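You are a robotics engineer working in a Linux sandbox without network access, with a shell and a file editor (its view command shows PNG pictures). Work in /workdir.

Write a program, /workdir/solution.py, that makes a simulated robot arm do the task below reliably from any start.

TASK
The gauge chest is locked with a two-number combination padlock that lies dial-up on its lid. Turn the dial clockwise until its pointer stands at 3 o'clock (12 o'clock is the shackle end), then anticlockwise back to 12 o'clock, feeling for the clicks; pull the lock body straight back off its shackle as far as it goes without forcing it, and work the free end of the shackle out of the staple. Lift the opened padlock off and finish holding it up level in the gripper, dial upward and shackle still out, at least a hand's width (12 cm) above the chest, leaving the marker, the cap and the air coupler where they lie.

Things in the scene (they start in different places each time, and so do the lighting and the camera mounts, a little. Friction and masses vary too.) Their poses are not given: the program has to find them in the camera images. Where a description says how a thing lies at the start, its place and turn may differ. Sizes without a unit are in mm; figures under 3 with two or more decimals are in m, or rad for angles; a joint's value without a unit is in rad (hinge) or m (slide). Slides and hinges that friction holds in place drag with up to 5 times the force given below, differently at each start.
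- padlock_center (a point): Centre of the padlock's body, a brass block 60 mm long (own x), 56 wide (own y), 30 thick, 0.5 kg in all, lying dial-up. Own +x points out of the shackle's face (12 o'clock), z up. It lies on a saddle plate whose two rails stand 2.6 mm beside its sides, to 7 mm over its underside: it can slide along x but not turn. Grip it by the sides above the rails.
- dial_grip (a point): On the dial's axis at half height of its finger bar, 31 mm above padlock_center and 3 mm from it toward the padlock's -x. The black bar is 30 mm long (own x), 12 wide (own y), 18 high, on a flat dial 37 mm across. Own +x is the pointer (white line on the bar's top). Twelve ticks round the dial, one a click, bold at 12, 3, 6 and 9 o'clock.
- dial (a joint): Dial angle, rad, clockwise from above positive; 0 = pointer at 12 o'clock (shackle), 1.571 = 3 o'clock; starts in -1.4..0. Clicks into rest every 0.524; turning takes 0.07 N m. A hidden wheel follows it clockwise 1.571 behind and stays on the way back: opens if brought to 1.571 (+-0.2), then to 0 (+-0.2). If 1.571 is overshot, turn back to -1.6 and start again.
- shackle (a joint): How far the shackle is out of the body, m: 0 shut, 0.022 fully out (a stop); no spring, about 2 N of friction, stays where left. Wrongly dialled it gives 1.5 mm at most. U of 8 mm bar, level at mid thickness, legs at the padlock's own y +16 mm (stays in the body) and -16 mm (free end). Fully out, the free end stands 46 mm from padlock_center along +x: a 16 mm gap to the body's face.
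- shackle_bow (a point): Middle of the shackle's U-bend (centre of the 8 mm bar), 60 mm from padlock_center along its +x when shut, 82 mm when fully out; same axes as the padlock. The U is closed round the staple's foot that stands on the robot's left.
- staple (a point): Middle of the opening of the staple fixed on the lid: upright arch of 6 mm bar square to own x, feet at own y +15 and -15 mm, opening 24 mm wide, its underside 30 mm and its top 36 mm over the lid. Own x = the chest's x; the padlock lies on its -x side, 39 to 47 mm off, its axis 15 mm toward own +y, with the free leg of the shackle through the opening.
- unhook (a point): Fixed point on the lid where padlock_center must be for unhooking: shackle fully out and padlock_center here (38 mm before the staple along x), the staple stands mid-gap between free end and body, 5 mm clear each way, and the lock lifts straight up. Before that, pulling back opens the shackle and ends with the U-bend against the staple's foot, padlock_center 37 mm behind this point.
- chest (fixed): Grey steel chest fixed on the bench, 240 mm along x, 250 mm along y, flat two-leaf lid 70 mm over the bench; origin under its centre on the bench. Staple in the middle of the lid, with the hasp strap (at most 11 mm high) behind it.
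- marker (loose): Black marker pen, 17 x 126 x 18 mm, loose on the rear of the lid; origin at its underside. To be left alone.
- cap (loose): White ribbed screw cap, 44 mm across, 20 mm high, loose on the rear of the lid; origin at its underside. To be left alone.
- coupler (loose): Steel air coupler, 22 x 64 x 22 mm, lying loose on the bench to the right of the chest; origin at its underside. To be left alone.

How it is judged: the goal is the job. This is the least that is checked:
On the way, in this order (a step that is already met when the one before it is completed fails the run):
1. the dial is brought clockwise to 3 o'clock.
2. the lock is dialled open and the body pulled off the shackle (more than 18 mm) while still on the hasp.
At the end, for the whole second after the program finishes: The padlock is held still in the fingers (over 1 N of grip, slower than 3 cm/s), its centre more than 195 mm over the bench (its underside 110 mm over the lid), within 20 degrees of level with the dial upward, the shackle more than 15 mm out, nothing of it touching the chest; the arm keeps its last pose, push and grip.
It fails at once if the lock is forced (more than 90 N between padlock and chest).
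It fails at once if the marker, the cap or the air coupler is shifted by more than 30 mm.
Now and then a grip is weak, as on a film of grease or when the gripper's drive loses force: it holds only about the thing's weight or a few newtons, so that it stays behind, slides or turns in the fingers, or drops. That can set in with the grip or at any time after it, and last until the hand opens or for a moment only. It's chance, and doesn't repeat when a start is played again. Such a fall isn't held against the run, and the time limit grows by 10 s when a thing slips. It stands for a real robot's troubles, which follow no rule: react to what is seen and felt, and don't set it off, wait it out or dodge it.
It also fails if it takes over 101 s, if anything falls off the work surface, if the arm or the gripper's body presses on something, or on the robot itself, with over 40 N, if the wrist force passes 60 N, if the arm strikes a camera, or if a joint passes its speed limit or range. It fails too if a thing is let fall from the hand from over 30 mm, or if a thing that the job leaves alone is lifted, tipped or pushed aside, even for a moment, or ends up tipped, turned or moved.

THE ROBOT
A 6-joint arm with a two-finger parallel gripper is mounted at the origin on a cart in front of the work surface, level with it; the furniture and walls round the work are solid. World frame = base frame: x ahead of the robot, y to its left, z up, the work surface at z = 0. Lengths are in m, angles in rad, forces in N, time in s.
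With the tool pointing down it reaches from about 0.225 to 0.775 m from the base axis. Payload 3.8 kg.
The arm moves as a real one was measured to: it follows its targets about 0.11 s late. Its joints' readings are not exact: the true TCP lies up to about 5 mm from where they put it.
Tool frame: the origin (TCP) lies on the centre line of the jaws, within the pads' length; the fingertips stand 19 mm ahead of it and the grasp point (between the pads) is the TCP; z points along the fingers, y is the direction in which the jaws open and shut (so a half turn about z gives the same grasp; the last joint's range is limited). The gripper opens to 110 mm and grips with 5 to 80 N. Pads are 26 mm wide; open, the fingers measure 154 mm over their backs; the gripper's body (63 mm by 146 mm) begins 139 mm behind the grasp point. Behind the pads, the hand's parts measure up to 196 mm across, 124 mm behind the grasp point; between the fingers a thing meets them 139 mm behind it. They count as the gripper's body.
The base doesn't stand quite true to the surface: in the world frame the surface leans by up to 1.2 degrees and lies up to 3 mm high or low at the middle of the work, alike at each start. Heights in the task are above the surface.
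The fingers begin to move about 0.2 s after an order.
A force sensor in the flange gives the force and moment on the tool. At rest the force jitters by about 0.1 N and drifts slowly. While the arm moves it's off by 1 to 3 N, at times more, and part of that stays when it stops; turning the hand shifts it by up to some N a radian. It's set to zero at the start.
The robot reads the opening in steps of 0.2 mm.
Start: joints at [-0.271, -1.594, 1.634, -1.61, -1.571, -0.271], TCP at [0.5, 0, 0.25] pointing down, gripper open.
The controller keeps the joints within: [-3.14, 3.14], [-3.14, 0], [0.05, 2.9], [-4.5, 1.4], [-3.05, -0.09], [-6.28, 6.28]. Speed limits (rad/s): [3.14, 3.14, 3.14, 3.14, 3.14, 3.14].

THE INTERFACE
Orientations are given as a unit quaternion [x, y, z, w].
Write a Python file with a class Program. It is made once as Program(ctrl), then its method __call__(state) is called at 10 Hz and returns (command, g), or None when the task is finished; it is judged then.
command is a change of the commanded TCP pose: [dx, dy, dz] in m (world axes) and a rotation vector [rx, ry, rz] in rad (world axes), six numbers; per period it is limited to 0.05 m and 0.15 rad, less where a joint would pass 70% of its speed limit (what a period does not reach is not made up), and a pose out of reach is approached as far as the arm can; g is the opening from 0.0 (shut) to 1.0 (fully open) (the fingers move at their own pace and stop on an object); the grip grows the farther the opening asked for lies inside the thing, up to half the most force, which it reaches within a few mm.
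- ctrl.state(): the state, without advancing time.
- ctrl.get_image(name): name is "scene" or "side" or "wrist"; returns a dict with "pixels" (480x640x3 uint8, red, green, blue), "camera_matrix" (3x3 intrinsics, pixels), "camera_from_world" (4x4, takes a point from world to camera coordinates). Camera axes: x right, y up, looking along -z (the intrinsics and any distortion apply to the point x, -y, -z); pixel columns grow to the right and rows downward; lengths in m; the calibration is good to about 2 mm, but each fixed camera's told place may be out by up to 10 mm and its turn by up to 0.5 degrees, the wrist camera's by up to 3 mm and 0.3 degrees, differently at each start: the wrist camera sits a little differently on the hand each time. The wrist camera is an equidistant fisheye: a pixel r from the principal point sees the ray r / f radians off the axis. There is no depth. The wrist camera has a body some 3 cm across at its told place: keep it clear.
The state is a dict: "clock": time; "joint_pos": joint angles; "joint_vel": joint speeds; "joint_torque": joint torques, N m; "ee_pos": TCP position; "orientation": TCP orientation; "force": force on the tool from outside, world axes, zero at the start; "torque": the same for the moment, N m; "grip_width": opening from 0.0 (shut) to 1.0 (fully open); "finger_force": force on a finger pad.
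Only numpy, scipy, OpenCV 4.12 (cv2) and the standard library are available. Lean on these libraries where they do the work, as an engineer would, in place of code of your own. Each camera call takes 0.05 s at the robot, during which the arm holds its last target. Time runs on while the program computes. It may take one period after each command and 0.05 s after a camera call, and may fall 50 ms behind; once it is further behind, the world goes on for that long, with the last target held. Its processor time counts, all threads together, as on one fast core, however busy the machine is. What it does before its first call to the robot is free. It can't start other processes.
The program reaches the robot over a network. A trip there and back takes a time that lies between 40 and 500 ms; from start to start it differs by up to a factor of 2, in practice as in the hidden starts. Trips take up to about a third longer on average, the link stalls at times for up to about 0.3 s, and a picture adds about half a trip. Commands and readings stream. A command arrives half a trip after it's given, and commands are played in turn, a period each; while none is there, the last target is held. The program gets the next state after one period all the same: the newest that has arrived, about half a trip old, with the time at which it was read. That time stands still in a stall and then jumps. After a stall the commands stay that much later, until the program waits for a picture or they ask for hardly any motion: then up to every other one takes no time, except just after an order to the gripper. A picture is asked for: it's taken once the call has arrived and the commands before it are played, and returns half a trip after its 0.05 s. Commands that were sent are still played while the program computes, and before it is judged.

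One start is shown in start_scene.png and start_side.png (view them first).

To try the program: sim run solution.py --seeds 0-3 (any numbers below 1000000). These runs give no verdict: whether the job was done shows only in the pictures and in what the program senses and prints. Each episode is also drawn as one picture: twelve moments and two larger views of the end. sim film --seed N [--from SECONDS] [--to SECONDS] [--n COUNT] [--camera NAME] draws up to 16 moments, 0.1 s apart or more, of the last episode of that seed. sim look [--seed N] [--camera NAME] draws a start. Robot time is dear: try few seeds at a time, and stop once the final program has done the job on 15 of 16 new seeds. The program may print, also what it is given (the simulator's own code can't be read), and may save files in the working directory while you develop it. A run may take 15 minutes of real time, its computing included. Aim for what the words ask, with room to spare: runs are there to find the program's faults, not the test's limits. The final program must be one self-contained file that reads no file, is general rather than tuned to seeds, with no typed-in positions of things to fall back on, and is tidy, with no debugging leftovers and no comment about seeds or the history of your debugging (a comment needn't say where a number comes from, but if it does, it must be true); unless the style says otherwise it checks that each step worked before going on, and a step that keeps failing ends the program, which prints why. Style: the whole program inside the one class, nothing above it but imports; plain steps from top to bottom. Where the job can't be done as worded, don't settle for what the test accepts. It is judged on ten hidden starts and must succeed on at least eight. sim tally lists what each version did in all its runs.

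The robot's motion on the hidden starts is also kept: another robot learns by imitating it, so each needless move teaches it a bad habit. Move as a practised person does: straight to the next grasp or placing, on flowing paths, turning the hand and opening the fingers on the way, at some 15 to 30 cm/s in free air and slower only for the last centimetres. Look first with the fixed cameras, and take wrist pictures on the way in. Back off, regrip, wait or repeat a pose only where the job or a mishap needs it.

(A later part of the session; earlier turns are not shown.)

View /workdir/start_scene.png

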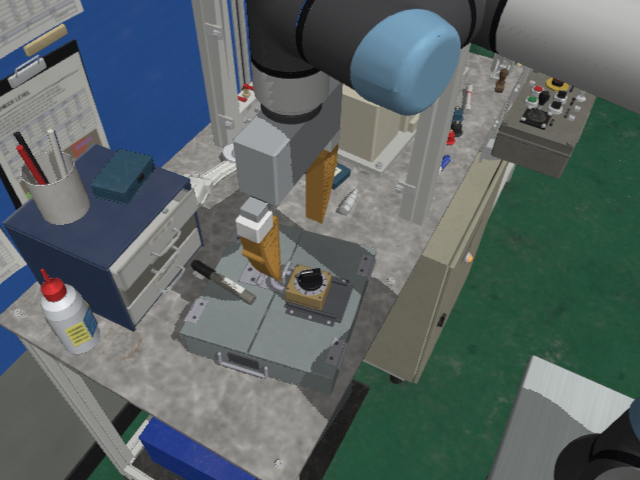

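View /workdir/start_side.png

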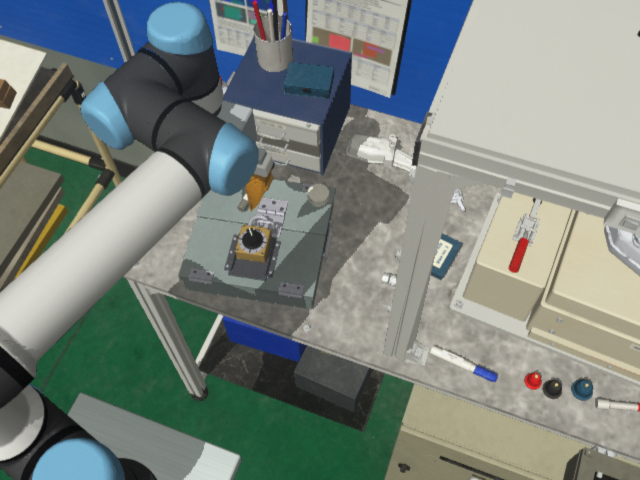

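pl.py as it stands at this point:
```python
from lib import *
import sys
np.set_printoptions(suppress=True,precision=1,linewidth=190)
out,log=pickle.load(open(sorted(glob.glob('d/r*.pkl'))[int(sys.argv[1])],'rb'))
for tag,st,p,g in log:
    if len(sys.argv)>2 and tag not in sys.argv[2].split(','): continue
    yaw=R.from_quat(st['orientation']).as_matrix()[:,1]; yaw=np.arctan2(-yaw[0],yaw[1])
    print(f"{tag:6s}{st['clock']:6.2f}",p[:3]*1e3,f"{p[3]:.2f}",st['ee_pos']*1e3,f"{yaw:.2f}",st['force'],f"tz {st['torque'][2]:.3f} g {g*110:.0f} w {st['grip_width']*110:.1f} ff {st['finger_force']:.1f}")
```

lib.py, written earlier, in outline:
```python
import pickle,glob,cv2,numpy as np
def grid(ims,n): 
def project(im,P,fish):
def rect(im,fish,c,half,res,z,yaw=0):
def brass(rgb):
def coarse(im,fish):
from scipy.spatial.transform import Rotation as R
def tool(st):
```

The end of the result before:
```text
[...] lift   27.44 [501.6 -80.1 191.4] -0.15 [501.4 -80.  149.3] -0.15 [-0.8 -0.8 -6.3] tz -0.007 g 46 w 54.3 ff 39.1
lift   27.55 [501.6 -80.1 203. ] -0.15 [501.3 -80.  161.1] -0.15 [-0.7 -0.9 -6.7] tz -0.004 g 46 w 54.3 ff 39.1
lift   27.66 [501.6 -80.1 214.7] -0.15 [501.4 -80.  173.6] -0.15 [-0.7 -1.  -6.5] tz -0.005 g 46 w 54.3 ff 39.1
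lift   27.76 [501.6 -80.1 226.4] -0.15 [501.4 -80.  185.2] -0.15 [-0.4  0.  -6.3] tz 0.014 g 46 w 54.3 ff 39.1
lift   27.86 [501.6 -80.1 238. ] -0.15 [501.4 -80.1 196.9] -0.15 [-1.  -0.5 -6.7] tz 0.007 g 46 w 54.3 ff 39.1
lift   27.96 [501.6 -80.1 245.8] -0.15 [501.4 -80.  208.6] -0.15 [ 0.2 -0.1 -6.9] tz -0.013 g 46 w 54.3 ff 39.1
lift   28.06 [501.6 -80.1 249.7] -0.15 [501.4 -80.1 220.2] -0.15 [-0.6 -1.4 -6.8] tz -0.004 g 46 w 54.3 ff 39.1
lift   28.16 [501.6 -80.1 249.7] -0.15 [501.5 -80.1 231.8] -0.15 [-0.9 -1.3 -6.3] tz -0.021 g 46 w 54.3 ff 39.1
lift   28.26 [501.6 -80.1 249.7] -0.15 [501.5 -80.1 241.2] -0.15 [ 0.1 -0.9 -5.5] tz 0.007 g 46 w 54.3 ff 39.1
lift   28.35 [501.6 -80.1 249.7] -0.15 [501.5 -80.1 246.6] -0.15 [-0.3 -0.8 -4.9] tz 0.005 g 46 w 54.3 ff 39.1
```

View /workdir/pics/film_12_2.png

```bash
cd /workdir; python3 pl.py -2 touch,cw,ccw | awk '{print $1,$2,$(NF-12),$(NF-11),$(NF-10),$(NF-9),$(NF-8),$(NF-6)}' | tr -d '[]' | paste - - - ; python3 pl.py -2 pull,creep | cut -c1-130; cat > v.py <<'E'
from lib import *
ims=[]
for f in sorted(glob.glob('d/r*.pkl'))[-2:]:
    out,log=pickle.load(open(f,'rb'))
    ims+=[cv2.resize(e[1]['pixels'][90:350,190:430],None,fx=2,fy=2,interpolation=cv2.INTER_CUBIC) for e in out[3:]]
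cv2.imwrite('w.png',grid(ims,4))
E
python3 v.py
```

View /workdir/w.png

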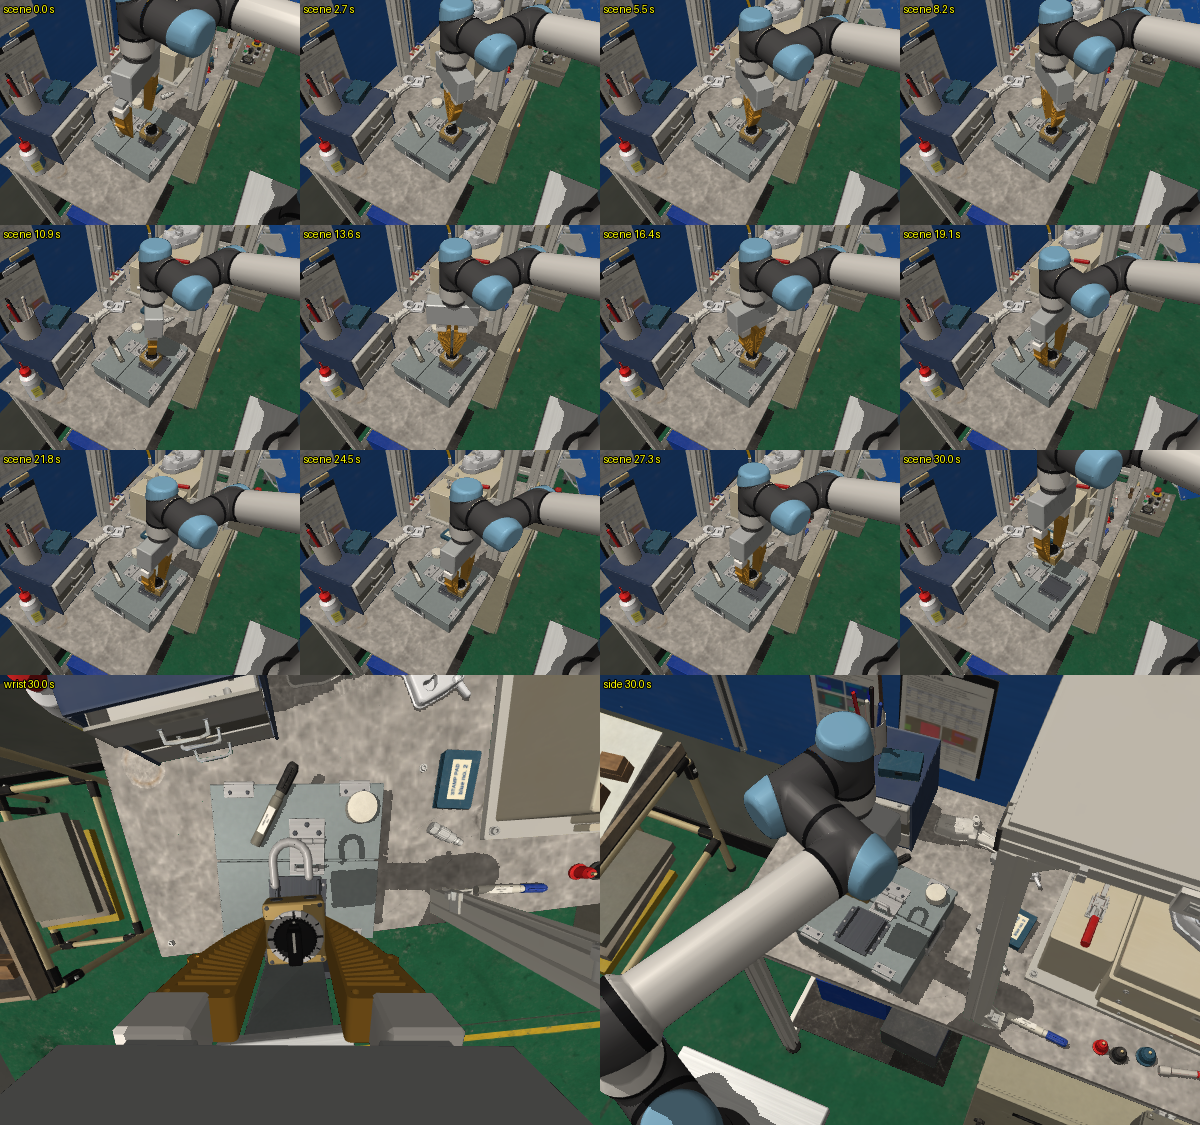

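```text
touch 3.71 153.4 0.64 2.8 4.2 0.2 -0.056	touch 3.81 153.4 0.64 2.5 4.1 0.2 -0.033	touch 3.92 153.5 0.64 2.6 4.3 0.4 -0.051
touch 4.01 153.4 0.64 2.5 4.4 0.2 -0.052	touch 4.11 153.2 0.64 2.9 4.3 0.2 -0.063	touch 4.21 152.9 0.64 2.7 4.1 0.2 -0.067
touch 4.32 152.7 0.64 2.7 4.1 0.3 -0.043	touch 4.41 152.6 0.64 2.4 4.2 0.5 -0.053	touch 4.51 152.3 0.64 2.5 4.1 0.1 -0.039
touch 4.60 152.1 0.64 2.7 4. 0.1 -0.045	touch 4.71 151.9 0.64 2.5 3.7 0.1 -0.052	touch 4.82 151.7 0.64 2.6 4.3 0.1 -0.050
touch 4.91 151.6 0.64 2.4 4.1 0.3 -0.041	touch 5.01 151.3 0.64 2.3 4.1 0.3 -0.045	touch 5.12 151.1 0.64 2.6 4. 0.5 -0.047
touch 5.21 150.9 0.64 2.6 4. 0.5 -0.034	touch 5.31 150.7 0.64 2.5 4.2 0.5 -0.044	touch 5.42 150.5 0.64 2.7 4.1 0.4 -0.050
touch 5.51 150.3 0.64 2.6 4. 0.6 -0.051	touch 5.61 150.1 0.64 2.4 4.1 0.6 -0.059	touch 5.72 149.9 0.64 2.4 4.1 0.5 -0.045
touch 5.82 149.7 0.64 2.4 4. 0.5 -0.051	touch 5.91 149.5 0.64 2.3 4.1 0.8 -0.056	touch 6.02 149.4 0.64 2.1 4.2 1.9 -0.045
touch 6.11 149.3 0.64 1.7 4.3 3.1 -0.065	touch 6.22 149.2 0.64 1.2 4.5 4.5 -0.025	touch 6.32  0.64 0.7 4.5 5.6 -0.055
cw 9.76 0.66  3.4 3.2 -0.1 -0.044	cw 10.18 0.66  3.5 3.2 -0.1 -0.056	cw 10.28 0.66  3.6 3. -0.2 -0.023
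cw 10.38 135.3 0.65 3.6 2.9 0.2 0.022	cw 10.48 135.3 0.61 3.3 3.6 1.1 0.061	cw 10.57 135.3 0.56 2.4 3.9 0.4 0.079
cw 10.68 135.3 0.51 2.5 3.9 0.8 0.210	cw 10.78 0.45  2.5 4.2 -0.3 0.127	cw 10.88 135.3 0.39 2.5 4. 0.4 0.007
cw 10.97 135.2 0.33 2.6 3.6 0.8 -0.015	cw 11.08 135.3 0.26 1.1 3.3 1.2 -0.012	cw 11.18 135.2 0.20 1.6 2.9 1.6 -0.020
cw 11.28 135.2 0.14 1.3 2.8 0.6 -0.024	cw 11.38 135.3 0.08 1.1 2.9 1.7 -0.037	cw 11.47 135.3 0.02 0.7 1.9 0.7 0.117
cw 11.57 135.3 -0.04 0.2 2. 0.9 0.362	cw 11.67 135.3 -0.10 -0.5 1. 0.7 0.048	cw 11.78 135.3 -0.16 -0.4 2. 0.7 0.043
cw 11.88 135.3 -0.23 -1.1 2. 1.8 0.031	cw 11.97 135.3 -0.28 -1.3 0.2 1.7 0.036	cw 12.08 135.3 -0.35 -1.6 1. 0.8 0.033
cw 12.18 135.3 -0.41 -2.5 1.7 1.6 0.033	cw 12.28 135.3 -0.47 -2.9 1.1 1.6 0.071	cw 12.38 135.3 -0.53 -3.3 0.6 1.4 0.279
cw 12.48 135.3 -0.60 -3.6 1.4 1.7 0.563	cw 12.58 135.3 -0.66 -3.6 1.6 1.6 0.104	cw 12.68 135.3 -0.72 -4.5 1.1 2.4 0.133
cw 12.77 135.4 -0.77 -5. 0.9 2.5 0.097	cw 12.88 135.4 -0.84 -4.6 1.4 1.7 0.115	cw 12.97 135.4 -0.90 -5. 1.1 2.6 0.111
cw 13.07 -0.96 -5.9 2.2 2.  0.123	cw 13.18 135.3 -1.03 -6.2 2.1 2.4 0.240	cw 13.28 135.4 -1.09 -5.6 2.5 1.8 0.463
cw 13.38 135.4 -1.15 -6.7 2.5 1.7 0.203	cw 13.48 135.4 -1.21 -7.4 2. 2.2 0.185	cw 13.58 -1.27 -8.1 2.3 2.  0.171
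cw 13.68 -1.34 -7.2 2.6 2.  0.159	cw 13.78 135.4 -1.39 -7.5 2.9 2.1 0.155	cw 13.88 135.4 -1.44 -8. 2.9 2.3 0.142
ccw 13.98 135.4 -1.47 -8.5 3.8 2.6 0.146	ccw 14.34 135.4 -1.49 -8.6 3.8 2.5 0.120	ccw 14.43 135.4 -1.49 -8.6 4. 2.2 0.122
ccw 14.54 135.4 -1.46 -9.4 4. 2.6 0.053	ccw 14.64 135.4 -1.39 -9. 3.3 3.5 0.104	ccw 14.73 135.4 -1.30 -9.2 2.9 2.8 0.105
ccw 14.84 135.3 -1.17 -7.9 2.9 3.4 0.119	ccw 14.93 135.3 -1.06 -8. 1.7 2.6 0.123	ccw 15.03 -0.94 -8.9 -1.6 1.  -0.012
ccw 15.13 135.2 -0.82 -6.9 -3.1 0.8 -0.032	ccw 15.23 135.3 -0.70 -9.1 -0.5 2.7 -0.411	ccw 15.34 135.3 -0.57 -6.6 -1.8 1.5 0.047
ccw 15.44 135.3 -0.45 -5.8 -1.6 3.4 0.032	ccw 15.53 135.2 -0.34 -5.3 -0.6 2.3 0.027	ccw 15.63 135.2 -0.22 -4.4 -1.2 1.5 -0.295
ccw 15.73 135.3 -0.10 -3.6 0.3 1.3 -0.005	ccw 15.84 135.3 0.03 -2.7 -0.6 1.5 -0.028	ccw 15.94 135.2 0.12 -1.4 -0.2 2.7 0.008
pull   19.16 [517.1 -96.5 105.6] 0.14 [517.8 -96.3 105.6] 0.14 [0.3 2.1 1.1] tz -0.037 g 46 w 54.7 ff 38.8
pull   19.57 [515.7 -96.7 105.8] 0.14 [517.8 -96.3 105.6] 0.14 [0.3 2.  1.2] tz -0.020 g 46 w 54.7 ff 38.8
pull   19.68 [513.7 -97.  105.9] 0.14 [517.7 -96.3 105.6] 0.14 [1.1 2.  0.4] tz -0.024 g 46 w 54.7 ff 38.8
pull   19.76 [511.6 -97.3 106.1] 0.14 [517.5 -96.4 105.6] 0.14 [ 3.8  1.3 -2. ] tz -0.013 g 46 w 54.7 ff 38.8
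pull   19.86 [509.5 -97.6 106.3] 0.14 [516.5 -96.5 105.6] 0.14 [ 3.5  0.9 -2.8] tz -0.028 g 46 w 54.7 ff 38.8
pull   19.97 [507.5 -97.9 106.4] 0.14 [514.5 -96.8 105.7] 0.14 [ 2.9  1.1 -3.6] tz -0.028 g 46 w 54.7 ff 38.8
pull   20.06 [505.4 -98.2 106.6] 0.14 [512.6 -97.  105.7] 0.14 [ 1.6  0.8 -4.7] tz -0.015 g 46 w 54.7 ff 38.8
pull   20.18 [503.4 -98.5 106.8] 0.14 [510.5 -97.4 105.9] 0.14 [ 9.   1.6 -7.3] tz -0.052 g 46 w 54.7 ff 38.8
pull   20.27 [501.3 -98.8 106.9] 0.14 [508.9 -97.6 106.2] 0.14 [ 8.9  1.  -8. ] tz -0.061 g 46 w 54.7 ff 38.8
pull   20.37 [499.2 -99.1 107.1] 0.14 [506.8 -98.  106.3] 0.14 [ 8.4 -0.1 -7.8] tz -0.133 g 46 w 54.7 ff 38.7
pull   20.48 [497.2 -99.4 107.3] 0.14 [504.5 -98.4 106.5] 0.14 [ 8.8 -0.8 -8.4] tz -0.167 g 46 w 54.7 ff 38.6
pull   20.57 [495.1 -99.7 107.4] 0.14 [502.5 -98.8 106.7] 0.14 [ 8.9 -1.7 -8.2] tz -0.236 g 46 w 54.7 ff 38.5
pull   20.67 [493.7 -99.9 107.5] 0.14 [500.6 -99.1 106.9] 0.14 [ 9.3 -2.1 -8.3] tz -0.311 g 46 w 54.7 ff 38.5
pull   20.77 [ 493.  -100.   107.6] 0.14 [498.4 -99.5 107.1] 0.14 [ 9.6 -2.5 -8.4] tz -0.380 g 46 w 54.7 ff 38.3
creep  20.86 [ 492.6 -100.   107.6] 0.14 [496.8 -99.8 107.2] 0.14 [ 9.6 -3.2 -8.9] tz -0.429 g 46 w 54.7 ff 38.3
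creep  20.97 [ 492.3 -100.1  107.6] 0.14 [ 495.  -100.1  107.4] 0.14 [ 9.8 -2.9 -8.7] tz -0.444 g 46 w 54.5 ff 38.3
creep  21.07 [ 491.9 -100.1  107.6] 0.14 [ 493.9 -100.3  107.5] 0.14 [ 9.7 -3.5 -8.6] tz -0.464 g 46 w 54.5 ff 38.3
creep  21.18 [ 491.5 -100.2  107.6] 0.14 [ 493.4 -100.4  107.6] 0.14 [10.1 -3.4 -8.9] tz -0.460 g 46 w 54.5 ff 38.3
creep  21.27 [ 491.1 -100.3  107.6] 0.14 [ 492.9 -100.5  107.6] 0.14 [10.2 -3.6 -8.8] tz -0.479 g 46 w 54.5 ff 38.3
creep  21.38 [ 490.7 -100.3  107.6] 0.14 [ 492.5 -100.6  107.6] 0.14 [ 9.7 -4.  -8.7] tz -0.524 g 46 w 54.5 ff 38.3
creep  21.47 [ 490.3 -100.4  107.6] 0.14 [ 492.2 -100.7  107.6] 0.14 [ 9.5 -3.9 -8.4] tz -0.481 g 46 w 54.5 ff 38.3
creep  21.57 [ 489.9 -100.4  107.6] 0.14 [ 491.7 -100.8  107.6] 0.14 [ 9.4 -4.1 -8.3] tz -0.497 g 46 w 54.5 ff 38.3
creep  21.68 [ 489.5 -100.5  107.6] 0.14 [ 491.3 -100.8  107.6] 0.14 [ 9.5 -4.2 -8.3] tz -0.478 g 46 w 54.5 ff 38.3
creep  21.77 [ 489.1 -100.5  107.6] 0.14 [ 490.9 -100.9  107.6] 0.14 [ 9.7 -4.4 -8.3] tz -0.492 g 46 w 54.5 ff 38.3
creep  21.88 [ 488.7 -100.6  107.6] 0.14 [ 490.5 -101.   107.6] 0.14 [ 9.6 -4.5 -8.1] tz -0.504 g 46 w 54.5 ff 38.3
creep  21.97 [ 488.3 -100.7  107.6] 0.14 [ 490.2 -101.   107.6] 0.14 [ 9.3 -4.5 -8.3] tz -0.496 g 46 w 54.5 ff 38.3
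creep  22.07 [ 487.9 -100.7  107.6] 0.14 [ 489.7 -101.1  107.6] 0.14 [ 9.6 -4.7 -8.2] tz -0.526 g 46 w 54.5 ff 38.2
creep  22.17 [ 487.5 -100.8  107.6] 0.14 [ 489.4 -101.2  107.6] 0.14 [ 9.6 -4.7 -8.2] tz -0.532 g 46 w 54.5 ff 38.2
creep  22.25 [ 487.1 -100.8  107.6] 0.14 [ 489.1 -101.3  107.6] 0.14 [ 9.7 -4.5 -8.2] tz -0.525 g 46 w 54.5 ff 38.3
creep  22.37 [ 486.7 -100.9  107.6] 0.14 [ 488.8 -101.3  107.6] 0.14 [11.6 -4.2 -8.5] tz -0.531 g 46 w 54.5 ff 38.3
creep  22.45 [ 486.3 -100.9  107.6] 0.14 [ 488.6 -101.3  107.7] 0.14 [13.5 -4.1 -9. ] tz -0.515 g 46 w 54.5 ff 38.3
creep  22.57 [ 485.9 -101.   107.6] 0.14 [ 488.4 -101.3  107.8] 0.14 [15.3 -3.4 -9.2] tz -0.502 g 46 w 54.5 ff 38.4
creep  22.66 [ 485.5 -101.1  107.6] 0.14 [ 488.2 -101.2  107.9] 0.14 [17.2 -2.2 -9.1] tz -0.418 g 46 w 54.5 ff 38.5
creep  22.77 [ 485.1 -101.1  107.6] 0.14 [ 488.  -101.2  108. ] 0.14 [19.8 -1.6 -9.6] tz -0.391 g 46 w 54.5 ff 38.6
creep  22.88 [ 485.1 -101.1  107.6] 0.14 [ 487.8 -101.1  108. ] 0.14 [21.6 -0.8 -9.8] tz -0.385 g 46 w 54.5 ff 38.7
creep  22.96 [ 485.1 -101.1  107.6] 0.14 [ 487.7 -101.1  108.1] 0.14 [ 23.  -0. -10.] tz -0.350 g 46 w 54.3 ff 38.8
creep  23.07 [ 485.1 -101.1  107.6] 0.14 [ 487.5 -101.1  108.2] 0.14 [ 25.2   1.  -10.4] tz -0.277 g 46 w 54.3 ff 38.8
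creep  23.17 [ 485.1 -101.1  107.6] 0.14 [ 487.4 -101.1  108.2] 0.14 [ 26.    0.6 -10.7] tz -0.314 g 46 w 54.3 ff 38.8
```

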